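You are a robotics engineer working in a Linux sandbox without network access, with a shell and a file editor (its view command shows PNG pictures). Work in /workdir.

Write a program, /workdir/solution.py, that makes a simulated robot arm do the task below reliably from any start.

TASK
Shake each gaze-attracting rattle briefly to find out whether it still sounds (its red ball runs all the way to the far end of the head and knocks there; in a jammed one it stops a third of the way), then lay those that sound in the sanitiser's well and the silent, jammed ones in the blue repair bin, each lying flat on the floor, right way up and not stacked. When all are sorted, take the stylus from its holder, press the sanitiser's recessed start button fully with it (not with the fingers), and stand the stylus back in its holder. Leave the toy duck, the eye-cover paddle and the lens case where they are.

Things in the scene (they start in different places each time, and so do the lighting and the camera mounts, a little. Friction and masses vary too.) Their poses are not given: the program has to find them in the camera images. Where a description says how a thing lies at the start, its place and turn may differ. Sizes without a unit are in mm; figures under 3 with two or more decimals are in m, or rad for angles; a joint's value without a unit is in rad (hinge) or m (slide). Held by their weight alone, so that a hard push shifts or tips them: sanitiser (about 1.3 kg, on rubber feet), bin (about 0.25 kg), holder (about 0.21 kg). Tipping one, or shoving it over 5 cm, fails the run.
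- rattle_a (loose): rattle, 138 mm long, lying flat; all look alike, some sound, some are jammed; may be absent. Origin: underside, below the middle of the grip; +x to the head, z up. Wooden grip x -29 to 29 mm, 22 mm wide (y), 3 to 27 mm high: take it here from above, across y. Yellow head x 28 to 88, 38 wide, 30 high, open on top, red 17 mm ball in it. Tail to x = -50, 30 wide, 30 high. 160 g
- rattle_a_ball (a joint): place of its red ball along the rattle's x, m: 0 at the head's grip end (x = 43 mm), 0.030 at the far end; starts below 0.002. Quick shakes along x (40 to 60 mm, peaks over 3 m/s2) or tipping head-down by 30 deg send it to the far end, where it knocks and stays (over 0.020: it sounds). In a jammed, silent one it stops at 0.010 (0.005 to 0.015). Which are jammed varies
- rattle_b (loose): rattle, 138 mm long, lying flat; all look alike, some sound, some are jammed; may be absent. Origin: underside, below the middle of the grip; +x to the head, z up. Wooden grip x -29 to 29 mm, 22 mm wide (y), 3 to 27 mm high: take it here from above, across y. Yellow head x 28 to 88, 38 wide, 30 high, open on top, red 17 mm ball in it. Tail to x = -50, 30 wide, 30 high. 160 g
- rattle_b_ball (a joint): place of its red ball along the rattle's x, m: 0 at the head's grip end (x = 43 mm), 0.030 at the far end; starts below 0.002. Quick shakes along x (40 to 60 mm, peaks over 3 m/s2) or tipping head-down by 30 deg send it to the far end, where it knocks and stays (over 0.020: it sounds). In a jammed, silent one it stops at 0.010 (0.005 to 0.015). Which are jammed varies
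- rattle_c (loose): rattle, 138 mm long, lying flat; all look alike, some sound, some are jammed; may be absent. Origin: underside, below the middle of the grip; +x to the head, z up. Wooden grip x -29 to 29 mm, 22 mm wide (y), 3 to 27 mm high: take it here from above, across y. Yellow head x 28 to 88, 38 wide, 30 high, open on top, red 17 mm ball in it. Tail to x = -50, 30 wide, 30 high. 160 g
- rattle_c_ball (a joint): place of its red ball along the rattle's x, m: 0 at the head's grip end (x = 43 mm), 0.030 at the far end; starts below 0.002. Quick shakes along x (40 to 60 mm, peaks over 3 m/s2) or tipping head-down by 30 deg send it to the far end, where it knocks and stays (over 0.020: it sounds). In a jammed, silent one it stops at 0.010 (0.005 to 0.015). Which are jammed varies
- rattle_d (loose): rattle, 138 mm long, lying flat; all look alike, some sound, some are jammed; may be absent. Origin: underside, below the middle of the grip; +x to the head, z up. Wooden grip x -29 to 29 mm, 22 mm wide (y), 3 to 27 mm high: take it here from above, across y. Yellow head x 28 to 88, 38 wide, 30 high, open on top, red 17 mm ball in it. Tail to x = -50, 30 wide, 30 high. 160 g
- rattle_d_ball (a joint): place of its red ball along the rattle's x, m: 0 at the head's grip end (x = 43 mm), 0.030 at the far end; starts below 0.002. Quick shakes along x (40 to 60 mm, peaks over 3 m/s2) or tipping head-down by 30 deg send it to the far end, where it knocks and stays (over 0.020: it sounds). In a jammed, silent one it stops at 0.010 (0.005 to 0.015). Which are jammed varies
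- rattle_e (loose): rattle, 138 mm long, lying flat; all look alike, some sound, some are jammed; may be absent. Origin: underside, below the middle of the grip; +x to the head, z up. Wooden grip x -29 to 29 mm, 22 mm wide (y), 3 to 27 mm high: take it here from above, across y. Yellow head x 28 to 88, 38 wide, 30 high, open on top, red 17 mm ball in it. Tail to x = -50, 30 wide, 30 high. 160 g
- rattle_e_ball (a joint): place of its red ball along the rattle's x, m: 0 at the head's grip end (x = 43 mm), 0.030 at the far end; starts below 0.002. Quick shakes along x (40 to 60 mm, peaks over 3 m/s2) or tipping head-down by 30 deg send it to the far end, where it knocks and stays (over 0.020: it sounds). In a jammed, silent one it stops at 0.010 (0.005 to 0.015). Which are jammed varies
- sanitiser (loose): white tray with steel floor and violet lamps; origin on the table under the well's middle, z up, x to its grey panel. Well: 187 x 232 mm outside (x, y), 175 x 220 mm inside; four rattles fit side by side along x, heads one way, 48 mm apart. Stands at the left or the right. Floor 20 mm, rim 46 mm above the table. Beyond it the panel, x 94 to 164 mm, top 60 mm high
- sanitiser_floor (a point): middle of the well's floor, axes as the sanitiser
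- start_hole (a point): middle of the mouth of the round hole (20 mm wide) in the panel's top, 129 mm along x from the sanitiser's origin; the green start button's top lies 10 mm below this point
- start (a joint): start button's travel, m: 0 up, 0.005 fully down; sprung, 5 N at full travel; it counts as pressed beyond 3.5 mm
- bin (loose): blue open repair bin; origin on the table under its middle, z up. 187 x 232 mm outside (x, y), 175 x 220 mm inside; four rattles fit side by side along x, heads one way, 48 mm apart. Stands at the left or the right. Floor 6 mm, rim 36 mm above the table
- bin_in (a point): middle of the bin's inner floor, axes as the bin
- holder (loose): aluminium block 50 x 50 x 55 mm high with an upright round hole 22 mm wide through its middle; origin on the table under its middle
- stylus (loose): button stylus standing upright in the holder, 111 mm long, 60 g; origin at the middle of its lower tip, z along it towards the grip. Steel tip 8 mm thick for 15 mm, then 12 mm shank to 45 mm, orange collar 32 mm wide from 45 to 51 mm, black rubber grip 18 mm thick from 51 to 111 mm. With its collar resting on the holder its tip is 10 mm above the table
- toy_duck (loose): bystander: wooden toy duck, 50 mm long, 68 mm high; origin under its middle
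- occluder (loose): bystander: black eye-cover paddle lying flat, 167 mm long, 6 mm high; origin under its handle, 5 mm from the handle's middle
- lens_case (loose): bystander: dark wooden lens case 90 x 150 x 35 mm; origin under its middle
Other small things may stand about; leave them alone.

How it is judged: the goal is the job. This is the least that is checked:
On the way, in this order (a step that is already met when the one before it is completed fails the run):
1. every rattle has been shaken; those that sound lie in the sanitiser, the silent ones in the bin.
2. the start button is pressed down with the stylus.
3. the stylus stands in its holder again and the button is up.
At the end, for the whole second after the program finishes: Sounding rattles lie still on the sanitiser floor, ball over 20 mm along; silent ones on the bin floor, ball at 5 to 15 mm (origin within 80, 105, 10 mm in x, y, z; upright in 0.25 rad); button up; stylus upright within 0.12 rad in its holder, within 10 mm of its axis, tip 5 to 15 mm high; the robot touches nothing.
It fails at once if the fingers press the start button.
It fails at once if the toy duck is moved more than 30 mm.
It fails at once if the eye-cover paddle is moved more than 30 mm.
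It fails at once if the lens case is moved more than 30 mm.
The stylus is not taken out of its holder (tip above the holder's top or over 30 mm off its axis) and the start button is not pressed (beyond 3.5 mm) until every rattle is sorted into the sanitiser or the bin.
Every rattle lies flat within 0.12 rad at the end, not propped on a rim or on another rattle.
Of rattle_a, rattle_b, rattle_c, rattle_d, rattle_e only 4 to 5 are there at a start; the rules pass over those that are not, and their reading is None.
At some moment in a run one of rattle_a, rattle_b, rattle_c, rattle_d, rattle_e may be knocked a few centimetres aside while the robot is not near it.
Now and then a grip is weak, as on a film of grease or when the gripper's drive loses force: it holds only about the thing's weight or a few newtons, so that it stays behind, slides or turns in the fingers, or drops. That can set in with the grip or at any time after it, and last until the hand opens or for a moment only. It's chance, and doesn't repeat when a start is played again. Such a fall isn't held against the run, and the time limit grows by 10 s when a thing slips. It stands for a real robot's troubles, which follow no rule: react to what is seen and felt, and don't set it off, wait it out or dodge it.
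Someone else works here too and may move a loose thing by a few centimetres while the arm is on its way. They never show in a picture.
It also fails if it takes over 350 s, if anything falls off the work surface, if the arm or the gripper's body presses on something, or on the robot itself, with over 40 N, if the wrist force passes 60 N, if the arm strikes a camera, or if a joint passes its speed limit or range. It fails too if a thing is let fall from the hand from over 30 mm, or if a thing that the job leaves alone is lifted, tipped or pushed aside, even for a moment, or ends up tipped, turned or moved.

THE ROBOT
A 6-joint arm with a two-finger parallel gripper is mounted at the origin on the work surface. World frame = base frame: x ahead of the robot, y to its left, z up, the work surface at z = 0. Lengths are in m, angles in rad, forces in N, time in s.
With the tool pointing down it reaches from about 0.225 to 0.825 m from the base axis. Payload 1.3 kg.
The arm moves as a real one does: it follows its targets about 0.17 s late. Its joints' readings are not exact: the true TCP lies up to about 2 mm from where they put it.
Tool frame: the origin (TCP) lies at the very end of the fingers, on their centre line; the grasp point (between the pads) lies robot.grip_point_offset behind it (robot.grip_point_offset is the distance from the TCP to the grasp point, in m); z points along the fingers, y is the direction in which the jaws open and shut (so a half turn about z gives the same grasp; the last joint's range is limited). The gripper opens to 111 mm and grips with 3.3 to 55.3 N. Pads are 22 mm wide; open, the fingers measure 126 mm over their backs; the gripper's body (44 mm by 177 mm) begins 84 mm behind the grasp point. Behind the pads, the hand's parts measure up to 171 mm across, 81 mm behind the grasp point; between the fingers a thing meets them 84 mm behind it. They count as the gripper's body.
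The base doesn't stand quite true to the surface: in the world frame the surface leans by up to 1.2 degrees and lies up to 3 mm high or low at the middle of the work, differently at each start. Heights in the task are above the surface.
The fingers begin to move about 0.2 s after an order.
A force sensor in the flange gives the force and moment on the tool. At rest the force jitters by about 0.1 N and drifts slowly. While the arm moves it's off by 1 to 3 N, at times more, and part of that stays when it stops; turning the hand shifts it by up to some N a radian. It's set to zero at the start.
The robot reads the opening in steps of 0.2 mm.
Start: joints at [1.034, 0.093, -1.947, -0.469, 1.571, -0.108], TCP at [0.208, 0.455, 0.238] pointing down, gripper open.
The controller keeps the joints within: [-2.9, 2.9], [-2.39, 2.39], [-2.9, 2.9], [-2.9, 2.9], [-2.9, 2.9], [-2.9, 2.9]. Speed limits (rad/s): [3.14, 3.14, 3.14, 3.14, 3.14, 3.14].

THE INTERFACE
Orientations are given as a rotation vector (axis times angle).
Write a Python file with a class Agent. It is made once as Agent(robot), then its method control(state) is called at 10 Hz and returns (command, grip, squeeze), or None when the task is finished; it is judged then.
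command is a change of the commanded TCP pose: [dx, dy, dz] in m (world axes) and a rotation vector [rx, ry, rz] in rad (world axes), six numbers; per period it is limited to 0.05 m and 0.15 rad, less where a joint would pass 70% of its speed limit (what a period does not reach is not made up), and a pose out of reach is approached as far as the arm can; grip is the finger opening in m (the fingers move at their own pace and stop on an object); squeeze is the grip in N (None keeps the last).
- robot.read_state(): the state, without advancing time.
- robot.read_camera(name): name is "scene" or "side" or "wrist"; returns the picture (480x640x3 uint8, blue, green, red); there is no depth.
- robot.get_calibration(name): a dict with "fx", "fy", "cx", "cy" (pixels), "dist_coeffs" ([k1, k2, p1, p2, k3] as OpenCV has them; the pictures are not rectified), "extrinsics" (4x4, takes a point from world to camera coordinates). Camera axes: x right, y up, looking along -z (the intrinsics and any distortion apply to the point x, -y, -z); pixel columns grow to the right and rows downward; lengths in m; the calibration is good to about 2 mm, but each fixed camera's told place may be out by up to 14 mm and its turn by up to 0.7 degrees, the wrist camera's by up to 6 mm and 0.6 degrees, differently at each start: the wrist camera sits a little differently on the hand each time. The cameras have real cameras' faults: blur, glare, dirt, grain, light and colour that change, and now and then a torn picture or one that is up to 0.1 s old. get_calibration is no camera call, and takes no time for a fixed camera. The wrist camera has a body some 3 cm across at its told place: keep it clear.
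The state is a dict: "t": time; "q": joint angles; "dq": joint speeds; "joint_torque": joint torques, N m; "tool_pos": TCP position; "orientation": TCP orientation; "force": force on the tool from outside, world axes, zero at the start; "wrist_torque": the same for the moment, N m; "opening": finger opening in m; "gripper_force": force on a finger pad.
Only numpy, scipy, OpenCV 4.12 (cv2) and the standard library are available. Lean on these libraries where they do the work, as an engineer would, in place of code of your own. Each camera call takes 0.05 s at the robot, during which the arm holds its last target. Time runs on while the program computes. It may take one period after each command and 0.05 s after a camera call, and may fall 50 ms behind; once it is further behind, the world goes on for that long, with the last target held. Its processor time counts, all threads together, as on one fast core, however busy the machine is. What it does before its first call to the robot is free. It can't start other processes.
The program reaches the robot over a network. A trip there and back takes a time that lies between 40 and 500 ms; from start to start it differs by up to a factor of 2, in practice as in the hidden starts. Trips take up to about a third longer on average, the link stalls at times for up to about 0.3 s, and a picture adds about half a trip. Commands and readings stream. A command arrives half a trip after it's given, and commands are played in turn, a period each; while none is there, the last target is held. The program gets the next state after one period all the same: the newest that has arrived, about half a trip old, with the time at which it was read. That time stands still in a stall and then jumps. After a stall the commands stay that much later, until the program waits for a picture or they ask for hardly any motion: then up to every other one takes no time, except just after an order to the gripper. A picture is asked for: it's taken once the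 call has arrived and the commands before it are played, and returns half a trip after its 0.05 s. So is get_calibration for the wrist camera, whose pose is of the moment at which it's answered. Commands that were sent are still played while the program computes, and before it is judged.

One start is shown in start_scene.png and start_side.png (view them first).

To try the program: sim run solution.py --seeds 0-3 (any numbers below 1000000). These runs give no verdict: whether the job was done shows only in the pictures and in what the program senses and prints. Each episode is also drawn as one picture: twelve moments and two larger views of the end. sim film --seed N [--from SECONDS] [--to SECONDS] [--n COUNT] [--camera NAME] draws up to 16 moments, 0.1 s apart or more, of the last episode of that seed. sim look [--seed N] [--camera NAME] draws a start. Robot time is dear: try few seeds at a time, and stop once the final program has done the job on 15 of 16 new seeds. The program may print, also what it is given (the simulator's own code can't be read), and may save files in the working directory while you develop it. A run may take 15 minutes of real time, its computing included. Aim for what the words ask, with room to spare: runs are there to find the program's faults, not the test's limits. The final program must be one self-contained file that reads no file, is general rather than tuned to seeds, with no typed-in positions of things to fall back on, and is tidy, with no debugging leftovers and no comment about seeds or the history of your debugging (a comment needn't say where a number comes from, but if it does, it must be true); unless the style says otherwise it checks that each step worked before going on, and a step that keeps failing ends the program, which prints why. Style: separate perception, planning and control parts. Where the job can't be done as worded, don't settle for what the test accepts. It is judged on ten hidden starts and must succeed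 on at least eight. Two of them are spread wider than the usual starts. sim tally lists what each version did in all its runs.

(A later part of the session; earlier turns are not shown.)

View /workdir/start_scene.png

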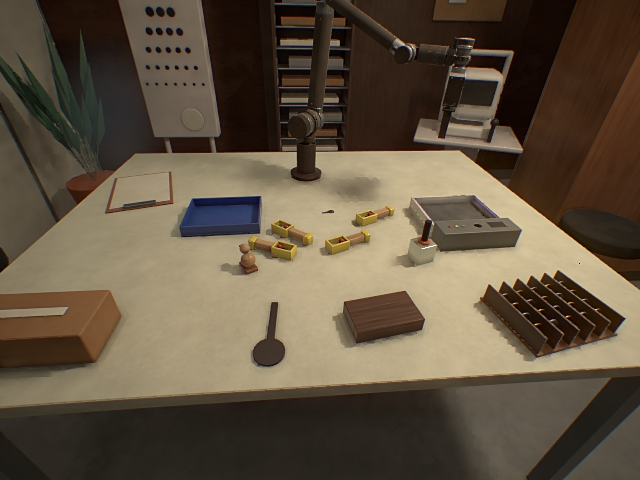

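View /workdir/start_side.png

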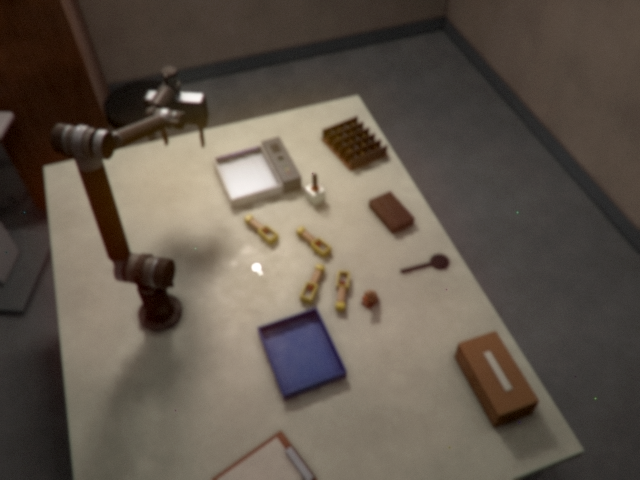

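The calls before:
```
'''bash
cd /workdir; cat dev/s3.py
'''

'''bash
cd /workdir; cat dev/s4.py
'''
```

```text
# ======================================================================================
# Planning
# ======================================================================================

POINTING_DOWN = pose(rotvec=(np.pi, 0, 0))
TRAVEL_HEIGHT = 0.155       # of the fingertips: above everything on the table
UPPER_ARM, FOREARM, WRIST_LINK, HAND_LENGTH = 0.4106, 0.3373, 0.1582, 0.2238
SHOULDER_HEIGHT, SHOULDER_OFFSET = 0.206, 0.0537
SHAKE_SWING = 0.036         # commanded; the arm follows with about 50 mm from end to end


def looking_down(x, y, z, yaw=0.0):
    return pose((x, y, z), (0, 0, yaw)) @ POINTING_DOWN


def arm_posture(tool):
    """First and last joint angle for a tool pose, and the distance from shoulder to wrist."""
    wrist = tool[:3, 3] - HAND_LENGTH * tool[:3, 2]
    first = np.arctan2(wrist[1], wrist[0]) - np.arcsin(SHOULDER_OFFSET / max(np.hypot(*wrist[:2]), 0.06))
    axis = np.array([-np.sin(first), np.cos(first), 0])
    link = np.cross(tool[:3, 2], axis)
    link /= np.linalg.norm(link)
    last = np.arctan2(-link @ tool[:3, 1], link @ tool[:3, 0])
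    span = np.linalg.norm(wrist - WRIST_LINK * link - SHOULDER_OFFSET * axis - (0, 0, SHOULDER_HEIGHT))
    return first, last, span


def reachable(tool, last_limit=2.82):
    _, last, span = arm_posture(tool)
    return (abs(last) < last_limit and 0.13 < span < 0.985 * (UPPER_ARM + FOREARM)
            and np.hypot(*tool[:2, 3]) > 0.235)


def upright_at(tool, z):
    """The pose straight down at a height over this one, turned as like it as the last joint allows."""
    upright = looking_down(*tool[:2, 3], z, yaw_of(tool))
    last = arm_posture(upright)[1]
    return upright @ pose(rotvec=(0, 0, np.clip(last, -2.8, 2.8) - last))


def blend(a, b, shares, turn_shares=None):
    """Poses on the straight way from a to b, turning the way the last joint can."""
    def split(tool):
        lean = Rotation.align_vectors([tool[:3, 2]], [(0, 0, -1)])[0].as_rotvec()
        yaw = yaw_of(pose(rotvec=-lean) @ tool)
        return lean, (yaw - bearing(tool[:3, 3]) + np.pi) % (2 * np.pi) - np.pi

    def bearing(point):
        return np.arctan2(point[1], point[0]) - np.arcsin(SHOULDER_OFFSET / np.hypot(*point[:2]))

    (lean_a, twist_a), (lean_b, twist_b) = split(a), split(b)
    poses = []
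    for share, turn in zip(shares, shares if turn_shares is None else turn_shares):
        point = a[:3, 3] + share * (b[:3, 3] - a[:3, 3])
        yaw = bearing(point) + twist_a + turn * (twist_b - twist_a)
        poses.append(pose(point, lean_a + turn * (lean_b - lean_a)) @ looking_down(0, 0, 0, yaw))
    return poses


def dense(waypoints, step=0.012):
    """Poses along a path, about a step apart for a point 90 mm from the tool's axis."""
    poses = [waypoints[0]]
    for a, b in zip(waypoints, waypoints[1:]):
        distance, angle = difference(a, b)
        turn = max(angle, abs(arm_posture(a)[1] - arm_posture(b)[1]))
        count = int((distance + 0.09 * turn) / step) + 1
        poses += blend(a, b, np.arange(1, count + 1) / count)
    return poses


def hand_boxes(opening):
    """Fingers, body and camera as boxes in the tool frame (mm)."""
    half = opening / MM / 2
    fingers = [((-11, 11), sorted((side * half, side * (half + thickness))), zs) for side in (1, -1)
               for thickness, zs in ((7.7, (-15, 2.5)), (9.2, (-42, -15)))]
    return fingers + [((-11, 11), (-half - 12, half + 12), (-92, -42)), ((-23, 23), (-89, 89), (-200, -92)),
                      ((20, 100), (-15, 40), (-200, -142))]


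def clearance(points, boxes, poses, enough=0.03):
    """Least signed distance from the points to the boxes at any of the poses."""
    limits = np.array(boxes, float) * MM
    centres, halves = limits.mean(2), np.diff(limits)[..., 0] / 2
    corners = np.vstack([box(*piece) for piece in boxes])
    least = enough
    for where in poses:
        extent = apply(where, corners)
        points_near = points[points[:, 2] > extent[:, 2].min() - enough]
        points_near = points_near[np.all((points_near > extent.min(0) - enough)
                                         & (points_near < extent.max(0) + enough), axis=1)]
        if len(points_near):
            excess = np.abs(apply(inv(where), points_near)[:, None] - centres) - halves
            distances = np.linalg.norm(np.maximum(excess, 0), axis=2) + np.minimum(excess.max(2), 0)
            least = min(least, distances.min())
    return least


@dataclass
class Load:
    """A thing between the jaws."""
    boxes: tuple
    width: float
    in_hand: np.ndarray     # its pose in the tool frame
    watched: bool = True    # whether a weak grip is still to be reported

    def tool_for(self, where):
        return where @ inv(self.in_hand)

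    def clearance(self, points, tools, opening=None):
        return min(clearance(points, self.boxes, [tool @ self.in_hand for tool in tools]),
                   clearance(points, hand_boxes(opening or self.width), tools))

    def depth(self, tool):
        """How far its lowest corner lies below the fingertips."""
        corners = np.vstack([box(*piece) for piece in self.boxes])
        return tool[2, 3] - apply(tool @ self.in_hand, corners)[:, 2].min()


@dataclass
class Grasp:
    on_thing: np.ndarray    # the tool's pose in the thing's frame while the jaws are open
    in_hand: np.ndarray     # the thing's pose in the tool frame once they have closed
    opening: float
    head_in_view: bool = True


def rattle_grasp(x, lean, backwards):
    """The tool's pose in a rattle's frame, with the camera over the head unless backwards."""
    return (pitched((x, 0, 15 * MM), lean) @ pose((x, 0, (7 + 8 * abs(lean)) * MM), (0, 0, np.pi * backwards))
            @ POINTING_DOWN)


def plan_rattle_grasp(scene, rattle):
    """The best clear, reachable grasp of a rattle, or None.

    Where the last joint cannot turn far enough, the closing jaws turn the rattle the rest of
    the way; failing that it is taken backwards.
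    """
    points = scene.solid_points(without=rattle)
    points = points[np.linalg.norm(points[:, :2] - rattle.middle[:2], axis=1) < 0.22]
    ends = np.vstack([skin(*RATTLE_HEAD), skin(*RATTLE_TAIL)])
    ways = [(0, False)]
    if not reachable(rattle.pose @ rattle_grasp(0, 0, False), 2.75):
        ways += [(0, True)] + [(side * twist, False) for side in (1, -1) for twist in (0.1, 0.18, 0.26, 0.34)]
    options = sorted((0.15 * abs(x - 12) + 8 * abs(lean) + 0.15 * (44 - opening) + 30 * backwards + 20 * abs(twist),
                      x * MM, lean, opening * MM, twist, backwards)
                     for x, lean, opening, (twist, backwards) in product(
                         (12, 6, 0, -6, -12), (0, -0.25, 0.25, -0.5, 0.5), (44, 36, 30, 26), ways))
    best, best_value = None, -np.inf
    for cost, x, lean, opening, twist, backwards in options:
        if 21 - cost < best_value:
            break
        closed = rattle_grasp(x, lean, backwards)
        swing = pose((x, 0, 0), (0, 0, twist)) @ pose((-x, 0, 0))
        tool = rattle.pose @ swing @ closed
        if twist and (lean or opening < 40 * MM):
            continue
        if not (reachable(tool) and reachable(shifted(tool, z=0.14))):
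            continue
        if min(clearance(ends, hand_boxes(22 * MM), [closed]),
               clearance(ends, hand_boxes(opening), [swing @ closed])) < 2 * MM:
            continue
        if twist and clearance(points, RATTLE_BOXES, [rattle.pose @ swing]) < 10 * MM:
            continue
        room = clearance(points, hand_boxes(opening), [shifted(tool, z=z) for z in (0, 0.03, 0.06)])
        value = 3 * min(room / MM, 7) - cost
        if room > -2 * MM and value > best_value:
            best, best_value = Grasp(swing @ closed, inv(closed), opening, not backwards), value
    return best


def plan_carry(scene, load, start, goal):
    """Waypoints up, across and down to the goal: low, clear, and not over other things."""
    points = scene.solid_points()
    hazards = (KDTree(scene.delicate_points()[:, :2]), 4.0), (KDTree(points[:, :2]), 1.0)
    axis = np.array([np.mean(piece, axis=1) for piece in load.boxes]) * MM
    line = goal[:3, 3] - start[:3, 3]
    across = np.array([-line[1], line[0], 0]) / max(np.hypot(*line[:2]), 1e-6)
    detours = (0, -0.06, 0.06, -0.12, 0.12, -0.18, 0.18) if np.hypot(*line[:2]) > 0.08 else (0,)
    turns = (0.5, 0.1, 0.9) if difference(start, goal)[1] > 0.3 else (0.5,)
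    lowest = max(start[2, 3], goal[2, 3])
    if np.hypot(*line[:2]) < 3 * MM and difference(start, goal)[1] < 0.03:
        return [at_height(goal, lowest), goal]
    depth = max(load.depth(start), load.depth(goal))
    heights = scene.table_height(start[:3, 3] + line / 2) + depth + np.array([0.05, 0.065, 0.09, 0.145])
    for height in (lowest, *heights[heights > lowest]):
        a, b = at_height(start, height), at_height(goal, height)
        room = min(0.012, load.clearance(points, [a, b]) - MM)
        if room < 5 * MM:
            continue
        routes = []
        for detour, turn in product(detours, turns):
            route = [a, shifted(blend(a, b, [0.5], [turn])[0], *(detour * across)), b]
            tools = dense(route, 0.02)
            places = np.array([apply(tool @ load.in_hand, axis)[:, :2] for tool in tools])
            cost = sum(weight * np.sum(tree.query(places, distance_upper_bound=0.04)[0].min(1) < 0.04)
                       for tree, weight in hazards)
            routes.append((len(tools) + cost, route, tools))
        for _, route, tools in sorted(routes, key=lambda r: r[0]):
            if all(reachable(t, 2.88) for t in tools) and load.clearance(points, tools) > room:
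                return [*route, goal]
    raise Setback("there is no clear way to carry it")


def plan_shake(scene, load, where):
    """The tool pose about which to shake the rattle: low, near where it lay, and clear."""
    points = scene.solid_points()
    base = scene.level(where[:3, 3], yaw_of(where), where[2, 3])
    options = sorted((lift + 0.5 * np.hypot(x, y), x, y, lift) for lift, x, y in product(
        (0.022, 0.045, 0.062, 0.09, 0.145), (0, -0.025, 0.025, -0.05, 0.05), (0, -0.03, 0.03)))
    for _, x, y, lift in options:
        centre = base @ pose((x, y, lift))
        tools = [load.tool_for(centre @ pose((s * SHAKE_SWING, 0, 0))) for s in (-1, 0, 1)]
        if all(reachable(tool, 2.87) for tool in tools) and load.clearance(points, tools) > 0.01:
            return tools[1]
    raise Setback("there is no room to shake the rattle")


def plan_slot(scene, load, tray, tool):
    """The pose for the held rattle on a tray's floor, side by side with the others, or None."""
    points = scene.solid_points()
    points = points[np.linalg.norm(points[:, :2] - tray.pose[:2, 3], axis=1) < 0.25]
    inmates = [r for r in scene.rattles if tray.covers(r.middle)]
    best, best_value = None, -np.inf
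    nudges = (0, -4, 4) if tray.crowded else (0, -4, 4, -12, 12, -24, 24)
    for turn, y, nudge in product((0, np.pi), SLOTS, nudges):
        where = tray.slot(y + nudge * MM, turn)
        goal = load.tool_for(where)
        if abs(y + nudge * MM) > 82 * MM or not reachable(goal):
            continue
        room = load.clearance(points, [goal, shifted(goal, z=0.025)], opening=30 * MM)
        against = sum(r.pose[:3, 0] @ where[:3, 0] < 0 for r in inmates)
        distance, angle = difference(tool, goal)
        value = (min(room / MM, 8) - 0.4 * abs(nudge) - 3 * against - 10 * distance - 0.3 * angle
                 - abs(arm_posture(goal)[1]))
        if room > 3 * MM and value > best_value:
            best, best_value = where, value
    return best


def plan_resting_place(scene, load, where):
    """A free place on the table nearby, from which the rattle can be taken head in view."""
    points = scene.solid_points()
    steps = np.arange(-0.21, 0.211, 0.03)
    options = sorted((np.hypot(x, y) + 0.04 * abs(turn), x, y, turn)
                     for x, y, turn in product(steps, steps, (0, -0.6, 0.6, -1.0, 1.0, -1.5, 1.5)))
    for _, x, y, turn in options:
        place = scene.level(where[:3, 3] + (x, y, 0), yaw_of(where) + turn)
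        tool = load.tool_for(place)
        if (reachable(tool) and reachable(place @ rattle_grasp(0, 0, False), 2.65)
                and not any(tray.covers(place[:3, 3], 0.02) for tray in scene.trays)
                and load.clearance(points, [tool, shifted(tool, z=0.03)], opening=44 * MM) > 0.012):
            return place
    raise Setback("there is no free place to put the rattle down")


def plan_straight_down(scene, load, tool):
    """The tool pose at which the load would rest on what is right below, or None if cluttered."""
    middle = apply(tool @ load.in_hand, RATTLE_MIDDLE)
    goal = at_height(tool, scene.support_height(middle) + load.depth(tool))
    clear = clearance(scene.solid_points(), load.boxes, [goal @ load.in_hand]) > -MM
    return goal if clear else None


def plan_stylus_grasp(scene):
    """Take the grip just above the collar, which then backs up the fingers in a press."""
    points = np.vstack([scene.clutter, *(apply(tray.pose, tray.skin) for tray in scene.trays)])
    upright = scene.level(scene.stylus[:3, 3], 0, scene.stylus[2, 3])
    for yaw in (0, 0.5, -0.5, 1.0, -1.0, 1.5, -1.5):
        tool = upright @ looking_down(0, 0, 61 * MM, yaw)
        if reachable(tool) and clearance(points, hand_boxes(44 * MM), [tool]) > 6 * MM:
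            return Grasp(inv(upright) @ tool, inv(tool) @ upright, 44 * MM)
    raise Setback("the stylus cannot be reached")


def survey_poses():
    """Wrist-camera stations whose pictures together cover the table within reach."""
    return [looking_down(x, y, 0.37) for x, y in (
        (0.41, 0.29), (0.64, 0.25), (0.66, 0.0), (0.64, -0.25), (0.41, -0.29), (0.43, 0.0))]


# ======================================================================================
# Control
# ======================================================================================

PERIOD = 0.1
SQUEEZE = 45.0


class Dropped(Setback):
    """The jaws have closed on nothing."""


class Weakened(Setback):
    """The pads press much less than they were told to."""


class Arm:
    """Motions as generators that yield one command a period."""

    def __init__(self, robot):
        self.robot = robot
        self.states = deque([robot.read_state()], maxlen=12)
        self.target = self.pose         # the commanded pose: the sum of the commands sent
        self.grip = self.state["opening"]
        self.load = None
        self.moved_at = self.state["t"]

    @property
    def state(self):
        return self.states[-1]

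    @property
    def pose(self):
        return pose(self.state["tool_pos"], self.state["orientation"])

    def feel(self, state):
        if state["t"] > self.state["t"]:
            self.states.append(state)

    def step(self, target=None):
        command = np.zeros(6)
        if target is not None:
            command = np.r_[target[:3, 3] - self.target[:3, 3], rotvec_of(target @ inv(self.target))]
            self.target, self.moved_at = target, self.state["t"]
        yield command, self.grip, SQUEEZE
        self.watch_grip()

    def watch_grip(self):
        if self.load is None:
            return
        if self.state["opening"] < self.load.width - 6 * MM:
            self.load = None
            raise Dropped("it slipped out of the fingers")
        pressure = max(state["gripper_force"] for state in list(self.states)[-2:])
        if self.load.watched and pressure < 0.6 * SQUEEZE:
            self.load.watched = False
            raise Weakened(f"the grip has weakened to {pressure:.0f} N")

    def wait(self, seconds):
        until = self.state["t"] + seconds
        while self.state["t"] < until:
            yield from self.step()

    def still(self, count=2):
        recent = list(self.states)[-count:]
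        return (np.ptp([s["tool_pos"] for s in recent], axis=0).max() < 0.5 * MM
                and np.abs(self.state["dq"]).max() < 0.03)

    def settle(self):
        """Wait until the arm rests. If it rests off its target, the sum of commands was wrong."""
        while True:
            waited = self.state["t"] - self.moved_at
            distance, angle = difference(self.pose, self.target)
            if waited > 0.35 and distance < 1.5 * MM and angle < 0.008 and self.still():
                return
            if (waited > 1.3 and self.still(4)) or waited > 3:
                self.target = self.pose
                return
            yield from self.step()

    def timed(self, waypoints, speed):
        """The path's poses a period apart, starting and stopping gently."""
        path = dense([self.target, *waypoints], 0.004)
        joints = np.array([arm_posture(tool)[:2] for tool in path])
        steps = np.array([difference(a, b) for a, b in zip(path, path[1:])])
        turns = np.maximum(steps[:, 1], np.abs(np.diff(joints, axis=0)).max(1))
        times = np.r_[0, np.cumsum(np.maximum(steps[:, 0] / speed, turns / 1.35) + 1e-9)]
        ramp = 3 if speed < 0.1 else 5
        count = int(times[-1] / PERIOD) + 1
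        shares = np.cumsum(np.convolve(np.ones(count), np.ones(ramp))) / (count * ramp)
        places = np.interp(shares * times[-1], times, np.arange(len(path)))
        return [blend(path[i], path[i + 1], [place - i])[0]
                for place in places for i in [min(int(place), len(path) - 2)]]

    def move(self, *waypoints, speed=0.35):
        for target in self.timed(waypoints, speed):
            yield from self.step(target)

    def move_over(self, waypoints, speed):
        """Along a carrying route, stopping between going up, across and down."""
        for leg, pace in ((waypoints[:1], 0.1), (waypoints[1:-1], speed), (waypoints[-1:], 0.1)):
            if any(max(difference(self.target, waypoint)) > 1e-3 for waypoint in leg):
                yield from self.move(*leg, speed=pace)

    def rest_force(self):
        return np.mean([s["force"] for s in list(self.states)[-3:]], axis=0)

    def probe(self, goal, speed, limit, zero=None):
        """Move towards the goal until the force rises by the limit; tell whether it did."""
        zero = self.rest_force() if zero is None else zero
        path = self.timed([goal], speed)
        for target in path + [None] * 15:
            yield from self.step(target)
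            change = self.state["force"] - zero
            if change[2] > limit or np.hypot(*change[:2]) > 2 * limit + 4:
                yield from self.step(at_height(self.target, self.pose[2, 3]))
                return True
            if target is None and difference(self.pose, goal)[0] < 0.8 * MM:
                break
        return False

    def set_jaws(self, opening):
        """Order an opening and wait until the fingers have come to rest."""
        self.grip, start = opening, self.state["t"]
        while self.state["t"] < start + 2.5:
            yield from self.step()
            recent = [s["opening"] for s in list(self.states)[-3:]]
            arrived = abs(recent[-1] - opening) < 1.5 * MM
            if arrived or (np.ptp(recent) < 0.5 * MM and self.state["gripper_force"] > 0.2 and opening < recent[-1]):
                return

    def take(self, load):
        yield from self.set_jaws(0.0)
        if abs(self.state["opening"] - load.width) > 4 * MM:
            raise Setback(f"the jaws closed to {self.state['opening'] / MM:.0f} mm")
        self.load = load

    def release(self, opening):
        self.load = None
        yield from self.set_jaws(opening)

    def shake(self, direction):
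        """Three swings at 2 Hz along a direction."""
        centre = self.target
        for phase in np.arange(1, 16) * 2 * np.pi / 5:
            yield from self.step(shifted(centre, *(direction * SHAKE_SWING * np.sin(phase))))
```

```text
# ======================================================================================
# The job
# ======================================================================================

FEWEST_RATTLES = 4
TRIES = 4


class Job:
    """The steps of the task, as generators of commands."""

    def __init__(self, robot):
        self.robot = robot
        self.arm = Arm(robot)
        self.scene = Scene()
        self.camera = None
        self.stylus_as_seen = None      # its fitted pose in the tool frame when last checked
        self.pressed = False

    def report(self, text):
        print(f"{self.arm.state['t']:6.1f} s  {text}")

    def run(self):
        yield from self.attempt("surveying the table", self.first_survey)
        yield from self.sort_rattles()
        yield from self.attempt("using the stylus", self.use_stylus)
        yield from self.arm.move(shifted(self.arm.target, z=0.05))
        yield from self.arm.settle()
        self.report("done")

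    def attempt(self, what, step, *arguments):
        """Run a step, again after a setback; one that keeps failing ends the job."""
        for _ in range(TRIES):
            try:
                return (yield from step(*arguments))
            except Setback as setback:
                reason = setback
                self.report(f"{what}: {reason}")
        raise Failure(f"{what} failed {TRIES} times, lastly because {reason}")

    # ---- looking ----

    def look(self):
        """A view from the wrist camera with the arm at rest."""
        arm = self.arm
        for _ in range(3):
            yield from arm.settle()
            if self.camera is None:
                self.camera = Camera(self.robot.get_calibration("wrist"), arm.pose)
            before, opening = arm.pose, arm.state["opening"]
            picture = self.robot.read_camera("wrist")
            arm.feel(self.robot.read_state())
            if difference(before, arm.pose)[0] < MM and abs(arm.state["opening"] - opening) < 2 * MM:
                break
        return View(self.camera, self.camera.develop(picture), arm.pose, arm.state["opening"])

    def travel_height(self, tool):
        return self.scene.table_height(tool[:3, 3]) + TRAVEL_HEIGHT

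    def look_from(self, tool, opening):
        """Go over the top of everything to a pose, with empty hand, and look."""
        arm = self.arm
        if arm.target[2, 3] < self.travel_height(arm.target) - 0.01:
            yield from arm.move(at_height(arm.target, self.travel_height(arm.target)), speed=0.25)
        arm.grip = opening
        yield from arm.move(tool, speed=0.38)
        return (yield from self.look())

    def survey(self, stations):
        views = []
        for station in stations:
            views.append((yield from self.look_from(station, 0.111)))
        return views

    def first_survey(self):
        views = yield from self.survey(survey_poses())
        if calibrate_mount(self.camera, views).quality <= 0.7:
            raise Setback("the fingers are not seen clearly")
        self.scene.discover(views)
        self.report(f"found {len(self.scene.rattles)} rattles")

    def inspect_tray(self, tray):
        """Look into a tray from above and note how it and its rattles lie."""
        x, y, z = apply(tray.pose, (-0.01, 0.01, 0.2))
        view = yield from self.look_from(looking_down(x, y, z, yaw_of(tray.pose)), 0.111)
        if not self.scene.update_tray(tray, view):
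            raise Setback("it is not seen clearly")
        self.scene.update_rattles([view])

    # ---- rattles ----

    def unsorted(self):
        """The rattles to deal with next: first those that take up too much room in a tray."""
        scene = self.scene
        loose = [rattle for rattle in scene.rattles if scene.tray_of(rattle) is None]
        askew = [rattle for rattle in scene.rattles for tray in scene.trays
                 if tray.crowded and tray.covers(rattle.middle) and not tray.in_line(rattle)]
        return loose and (askew or loose)

    def sort_rattles(self):
        """Deal with the rattles one by one until a fresh look shows all of them sorted."""
        expected = max(len(self.scene.rattles), FEWEST_RATTLES)
        for round_number in range(TRIES):
            yield from self.work_off_rattles()
            thorough = round_number > 0 or len(self.scene.rattles) != expected
            strays = yield from self.review(thorough)
            count = len(self.scene.rattles)
            if count >= (FEWEST_RATTLES if thorough else expected) and not self.unsorted() and not strays:
                self.report(f"all {count} rattles are sorted")
                return
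            self.report(f"{count} rattles in sight, {len(self.unsorted())} unsorted, "
                        f"{len(strays)} unexplained yellow patches")
        raise Failure("not all rattles could be found lying right way up")

    def work_off_rattles(self):
        troubled = []       # places of setbacks since the last success: other rattles go first
        while self.unsorted():
            here = self.arm.target[:3, 3]
            rattle = min(self.unsorted(), key=lambda r: np.linalg.norm(r.middle - here) + sum(
                np.linalg.norm(r.middle - place) < 0.03 for place in troubled[1:]))
            try:
                yield from self.sort_rattle(rattle)
                troubled = []
            except Setback as setback:
                self.report(f"sorting a rattle: {setback}")
                troubled.append(rattle.middle)
                yield from self.attempt("recovering", self.recover)
                if len(troubled) > TRIES + 1:
                    raise Failure(f"sorting keeps failing, lastly because {setback}") from None

    def review(self, thorough):
        """Look afresh into both trays and over the table; return places of unexplained yellow."""
        scene = self.scene
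        near, far = sorted(scene.trays, key=lambda tray: difference(tray.pose, self.arm.target)[0])
        yield from self.attempt(f"checking the {near.name}", self.inspect_tray, near)
        views = yield from self.survey([s for s in survey_poses() if thorough or abs(s[1, 3]) < 0.1])
        in_trays = [r for r in scene.rattles if any(tray.covers(r.middle) for tray in scene.trays)]
        scene.rattles = in_trays + [r for r in scene.find_rattles(views)
                                    if not any(tray.covers(r.middle) for tray in scene.trays)]
        yield from self.attempt(f"checking the {far.name}", self.inspect_tray, far)
        return scene.stray_yellow(views)

    def recover(self):
        """After a setback: put down what is still held, and look at what lies below."""
        arm, scene = self.arm, self.scene
        if arm.load is not None:
            below = plan_straight_down(scene, arm.load, arm.target)
            if below is None:
                yield from self.put_aside()
            else:
                scene.rattles.append(Rattle(below @ arm.load.in_hand, None, True, 0.0))
                yield from arm.probe(shifted(below, z=MM), 0.06, 6.0)
                yield from arm.release(32 * MM)
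        yield from arm.set_jaws(max(arm.grip, 30 * MM))
        view = yield from self.look_from(upright_at(arm.pose, self.travel_height(arm.pose) + 0.03), 0.111)
        scene.update_rattles([view])

    def sort_rattle(self, rattle):
        arm, scene = self.arm, self.scene
        grasp = yield from self.pick_rattle(rattle)
        lay = arm.pose @ arm.load.in_hand
        if not grasp.head_in_view:
            self.report("turning a rattle round so that the camera can see into its head")
            yield from self.put_aside()
            return
        yield from self.carry(plan_shake(scene, arm.load, lay))
        travel = yield from self.test_rattle()
        tray = next(tray for tray in scene.trays if tray.takes(travel))
        self.report(f"ball at {travel / MM:.0f} mm: this one goes into the {tray.name}")
        yield from self.lay_in_tray(tray, travel)

    def sight_rattle(self, rattle, view):
        """The rattle as it lies now, which may be a few centimetres from where it lay."""
        found = self.scene.update_rattles([view])
        near = [r for r in found if np.linalg.norm(r.middle - rattle.middle) < 0.07 and r in self.unsorted()]
        if not near:
            if rattle in self.scene.rattles:
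                self.scene.rattles.remove(rattle)
            raise Setback("the rattle is not where it was")
        return min(near, key=lambda r: np.linalg.norm(r.middle - rattle.middle))

    def choose_grasp(self, rattle):
        grasp = plan_rattle_grasp(self.scene, rattle)
        if grasp is None:
            raise Setback("there is no clear way to grasp the rattle")
        return grasp, rattle.pose @ grasp.on_thing

    def pick_rattle(self, rattle):
        """Look from above, look again from close by, then grasp."""
        arm = self.arm
        tool = rattle.pose @ rattle_grasp(0, 0, False)
        view = yield from self.look_from(upright_at(tool, self.travel_height(tool)), 0.08)
        rattle = self.sight_rattle(rattle, view)
        for _ in range(TRIES):
            grasp, tool = self.choose_grasp(rattle)
            over = at_height(tool, max(self.travel_height(tool), arm.target[2, 3]))
            hover = shifted(tool, z=0.05)
            if not grasp.head_in_view:
                hover = over
            arm.grip = grasp.opening
            if arm.target[2, 3] < over[2, 3] - 0.01:
                yield from arm.move(at_height(arm.target, over[2, 3]))
            yield from arm.move(over, hover, speed=0.25)
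            if not grasp.head_in_view:
                yield from arm.settle()
                break
            view = yield from self.look()
            planned, rattle = rattle, self.sight_rattle(rattle, view)
            self.scene.gauge_table(rattle, view)
            self.report(f"DBG hover {rattle.pose[:3,3]/MM} {rattle.flat} {rattle.quality:.2f} {self.scene.heights[-1][2]/MM:.1f} {self.scene.plane/MM} {grasp.on_thing[:3,3]/MM} {grasp.opening}")
            distance, angle = difference(planned.pose, rattle.pose)
            if distance < 6 * MM and angle < 0.08:
                tool = rattle.pose @ grasp.on_thing
                break
        else:
            raise Setback("the rattle does not keep still")
        zero = arm.rest_force()
        yield from arm.move(shifted(tool, z=0.04), speed=0.09 if grasp.head_in_view else 0.2)
        if (yield from arm.probe(tool, 0.05, 6.0, zero)) and arm.pose[2, 3] > tool[2, 3] + 5 * MM:
            yield from arm.move(shifted(arm.target, z=0.03))
            raise Setback("the fingers met something on the way down")
        shortfall = (inv(arm.pose) @ tool)[:3, 3] * (1, 0, 1)
        yield from arm.take(Load(RATTLE_BOXES, 22 * MM, pose(shortfall) @ grasp.in_hand))
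        self.scene.rattles.remove(rattle)
        return grasp

    def carry(self, goal):
        yield from self.arm.move_over(plan_carry(self.scene, self.arm.load, self.arm.target, goal), 0.22)

    def check_held_rattle(self):
        """Look at the rattle in the hand. Return the view, its ball's travel, and whether it slipped."""
        load = self.arm.load
        pivot = inv(load.in_hand)[:3, 3] + (0, 0, 10 * MM)
        for _ in range(2):
            view = yield from self.look()
            fit, slipped = fit_held_rattle(view, view.tool @ load.in_hand, pivot)
            if fit.quality > 0.45:
                break
        change = inv(view.tool @ load.in_hand) @ fit.pose
        self.report(f"DBG held {change[:3, 3] / MM} {rotvec_of(change)[1]:.2f} q{fit.quality:.2f} {slipped}")
        if slipped:
            load.in_hand = inv(view.tool) @ fit.pose
        travel = ball_travel(view, fit.pose)
        for piece in RATTLE_BOXES:
            view.cover(apply(fit.pose, box(*piece)))
        return view, travel, slipped

    def test_rattle(self):
        """Shake the rattle and return its ball's travel; a short one must repeat to count."""
        arm, scene = self.arm, self.scene
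        travel = None
        for _ in range(TRIES):
            yield from arm.shake((arm.target @ arm.load.in_hand)[:3, 0])
            previous = travel
            _, travel, slipped = yield from self.check_held_rattle()
            if slipped:
                raise Setback("it has slipped in the fingers")
            if scene.sanitiser.takes(travel) or (scene.bin.takes(travel) and scene.bin.takes(previous)):
                return travel
        raise Setback("the ball's place is not clear")

    def choose_slot(self, tray):
        where = plan_slot(self.scene, self.arm.load, tray, self.arm.target)
        if where is None:
            tray.crowded = True
            raise Setback(f"there is no room in the {tray.name} as it is")
        return where

    def lay_in_tray(self, tray, travel):
        """Look into the tray from beside the slot and from over it, lower, and check."""
        arm, scene = self.arm, self.scene
        lift = tray.rim - tray.floor + 0.018
        where = self.choose_slot(tray)
        aside = -np.sign(apply(inv(tray.pose), where[:3, 3])[1]) * 0.085 * tray.pose[:3, 1]
        if not any(tray.covers(rattle.middle) for rattle in scene.rattles):
            aside = np.zeros(3)
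        for _ in range(TRIES):
            yield from self.carry(shifted(arm.load.tool_for(where), *(aside + (0, 0, lift))))
            view, _, _ = yield from self.check_held_rattle()
            seen = scene.update_tray(tray, view)
            scene.update_rattles([view], least_seen=0.3)
            planned, where = shifted(where, *aside), self.choose_slot(tray)
            self.report(f"DBG tray seen {seen} slot moved {difference(planned, where)[0] / MM:.1f}")
            if difference(planned, where)[0] < 8 * MM and not aside.any():
                break
            aside = np.zeros(3)
        yield from self.put_down(where, 30 * MM, 16 * MM)
        laid = Rattle(where, travel, True, 0.0)
        scene.rattles.append(laid)
        view = yield from self.look_from(at_height(arm.target, self.travel_height(arm.target)), 0.08)
        found = scene.update_rattles([view])
        if not any(scene.tray_of(r) is tray and np.linalg.norm(r.middle - laid.middle) < 0.02 for r in found):
            raise Setback(f"the rattle is not seen lying flat in the {tray.name}")

    def put_down(self, where, opening, tolerance):
        """Lower the load until it is felt to rest at the pose, and let go."""
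        arm = self.arm
        tool = arm.load.tool_for(where)
        yield from arm.move(at_height(tool, arm.target[2, 3]), speed=0.09)
        yield from arm.settle()
        zero = arm.rest_force()
        touched = yield from arm.probe(shifted(tool, z=6 * MM), 0.04, 5.0, zero)
        if not touched:
            touched = yield from arm.probe(shifted(tool, z=-6 * MM), 0.015, 3.0, zero)
        self.report(f"DBG touched {touched} at {(arm.pose[2, 3] - tool[2, 3]) / MM:.1f}")
        if arm.pose[2, 3] > tool[2, 3] + tolerance:
            yield from arm.move(shifted(arm.target, z=0.02), speed=0.1)
            raise Setback("it met something on the way down")
        yield from arm.step(shifted(arm.target, z=MM))
        yield from arm.release(opening)

    def put_aside(self):
        """Lay the held rattle on a free part of the table, to be taken afresh."""
        arm, scene = self.arm, self.scene
        where = plan_resting_place(scene, arm.load, arm.target @ arm.load.in_hand)
        yield from self.carry(shifted(arm.load.tool_for(where), z=0.02))
        yield from self.put_down(where, 40 * MM, 28 * MM)
        scene.rattles.append(Rattle(where, None, True, 0.0))

    # ---- stylus ----

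    def use_stylus(self):
        if self.arm.load is None:
            yield from self.arm.set_jaws(44 * MM)
            yield from self.take_stylus()
        if not self.pressed:
            yield from self.press_button()
        yield from self.return_stylus()

    def look_at_stylus(self):
        scene = self.scene
        tool = looking_down(*scene.holder[:2, 3], self.travel_height(scene.holder))
        scene.update_standing_stylus((yield from self.look_from(shifted(tool, x=-0.01), 0.08)))

    def take_stylus(self):
        arm, scene = self.arm, self.scene
        yield from self.look_at_stylus()
        grasp = plan_stylus_grasp(scene)
        tool = scene.level(scene.stylus[:3, 3], 0, scene.stylus[2, 3]) @ grasp.on_thing
        arm.grip = grasp.opening
        yield from arm.move(at_height(tool, arm.target[2, 3]))
        yield from arm.settle()
        if (yield from arm.probe(tool, 0.04, 6.0)) and arm.pose[2, 3] > tool[2, 3] + 5 * MM:
            yield from arm.move(shifted(arm.target, z=0.03))
            raise Setback("the fingers met something on the way down")
        yield from arm.take(Load(STYLUS_BOXES, 18 * MM, grasp.in_hand))
        try:
            view = yield from self.look()
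            self.stylus_as_seen = inv(view.tool) @ fit_held_stylus(view, view.tool @ grasp.in_hand).pose
            yield from arm.move(tool @ pose((0, 0, -0.07)), speed=0.06)
            yield from self.check_held_stylus()
        except Weakened:
            yield from arm.probe(tool, 0.08, 4.0)
            yield from arm.release(44 * MM)
            raise
        arm.load.watched = False    # away from the holder there is nowhere to stand it
        scene.stylus = None

    def check_held_stylus(self):
        """Note whether the stylus has slid since it was taken; return the view."""
        load = self.arm.load
        view = yield from self.look()
        fit = fit_held_stylus(view, view.tool @ self.stylus_as_seen)
        slide = (inv(view.tool @ self.stylus_as_seen) @ fit.pose)[2, 3]
        self.report(f"DBG stylus slide {slide / MM:.1f} {self.stylus_as_seen[:3, 3] / MM} q {fit.quality:.2f} {fit.seen}")
        if fit.quality > 0.6 and abs(slide) > 4 * MM:
            self.report(f"the stylus has slid {abs(slide) / MM:.0f} mm in the fingers")
            load.in_hand = load.in_hand @ pose((0, 0, slide))
            self.stylus_as_seen = inv(view.tool) @ fit.pose
        for solid in (STYLUS_COLLAR, STYLUS_GRIP, rings(6, (0, 45))):
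            view.cover(apply(view.tool @ load.in_hand, solid))
        return view

    def stylus_tool(self, point):
        """The tool pose that stands the held stylus upright with its tip at a point."""
        arm = self.arm
        return arm.load.tool_for(self.scene.level(point, yaw_of(arm.target @ arm.load.in_hand), point[2]))

    def insert_stylus(self, mouth, update, depth, force):
        """Look at a hole from just beside it, then lower the tip into it until it is stopped."""
        arm = self.arm
        for _ in range(TRIES):
            aim = mouth()
            yield from self.carry(self.stylus_tool(aim + (0, 0, 0.025)) @ pose((-0.04, 0, 0)))
            update((yield from self.check_held_stylus()))
            self.report(f"DBG aim {(mouth() - aim) / MM}")
            if np.linalg.norm(mouth() - aim) < 8 * MM:
                break
        for nudge in (0, 6 * MM, -6 * MM, 12 * MM, -12 * MM):   # the jaws fix it less well along x
            above = self.stylus_tool(mouth() + (0, 0, 0.014)) @ pose((nudge, 0, 0))
            yield from arm.move(above, speed=0.08)
            yield from arm.settle()
            zero = arm.rest_force()
            stopped = yield from arm.probe(shifted(above, z=-depth), 0.025, force + 2, zero)
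            if not stopped:
                stopped = yield from arm.probe(shifted(above, z=-0.028 - depth), 0.011, force, zero)
            reached = mouth()[2] - (arm.pose @ arm.load.in_hand)[2, 3]
            self.report(f"DBG reached {reached / MM:.1f} {stopped}")
            if stopped and reached > depth - 6 * MM:
                return
            yield from arm.move(above, speed=0.05)
        raise Setback(f"the tip stopped {reached / MM:.0f} mm down the hole")

    def press_button(self):
        arm, scene = self.arm, self.scene
        yield from self.insert_stylus(lambda: apply(scene.sanitiser.pose, START_HOLE),
                                      lambda view: scene.update_tray(scene.sanitiser, view), 15 * MM, 7.5)
        self.pressed = True
        self.report("start button pressed")
        yield from arm.move(shifted(arm.target, z=0.04), speed=0.04)

    def return_stylus(self):
        arm, scene = self.arm, self.scene
        yield from self.insert_stylus(lambda: apply(scene.holder, (0, 0, 55 * MM)),
                                      scene.update_empty_holder, 45 * MM, 3.0)
        yield from arm.step(shifted(arm.target, z=1.5 * MM))
        yield from arm.wait(0.3)
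        yield from arm.release(44 * MM)
        h = scene.holder
        yield from self.look_at_stylus()
        self.report(f"DBG end {(inv(h) @ scene.stylus)[:3, 3] / MM}")


class Agent:
    def __init__(self, robot):
        self.job = Job(robot)
        self.commands = self.job.run()

    def control(self, state):
        self.job.arm.feel(state)
        try:
            return next(self.commands, None)
        except Failure as failure:
            self.job.report(f"giving up: {failure}")
            return None
```

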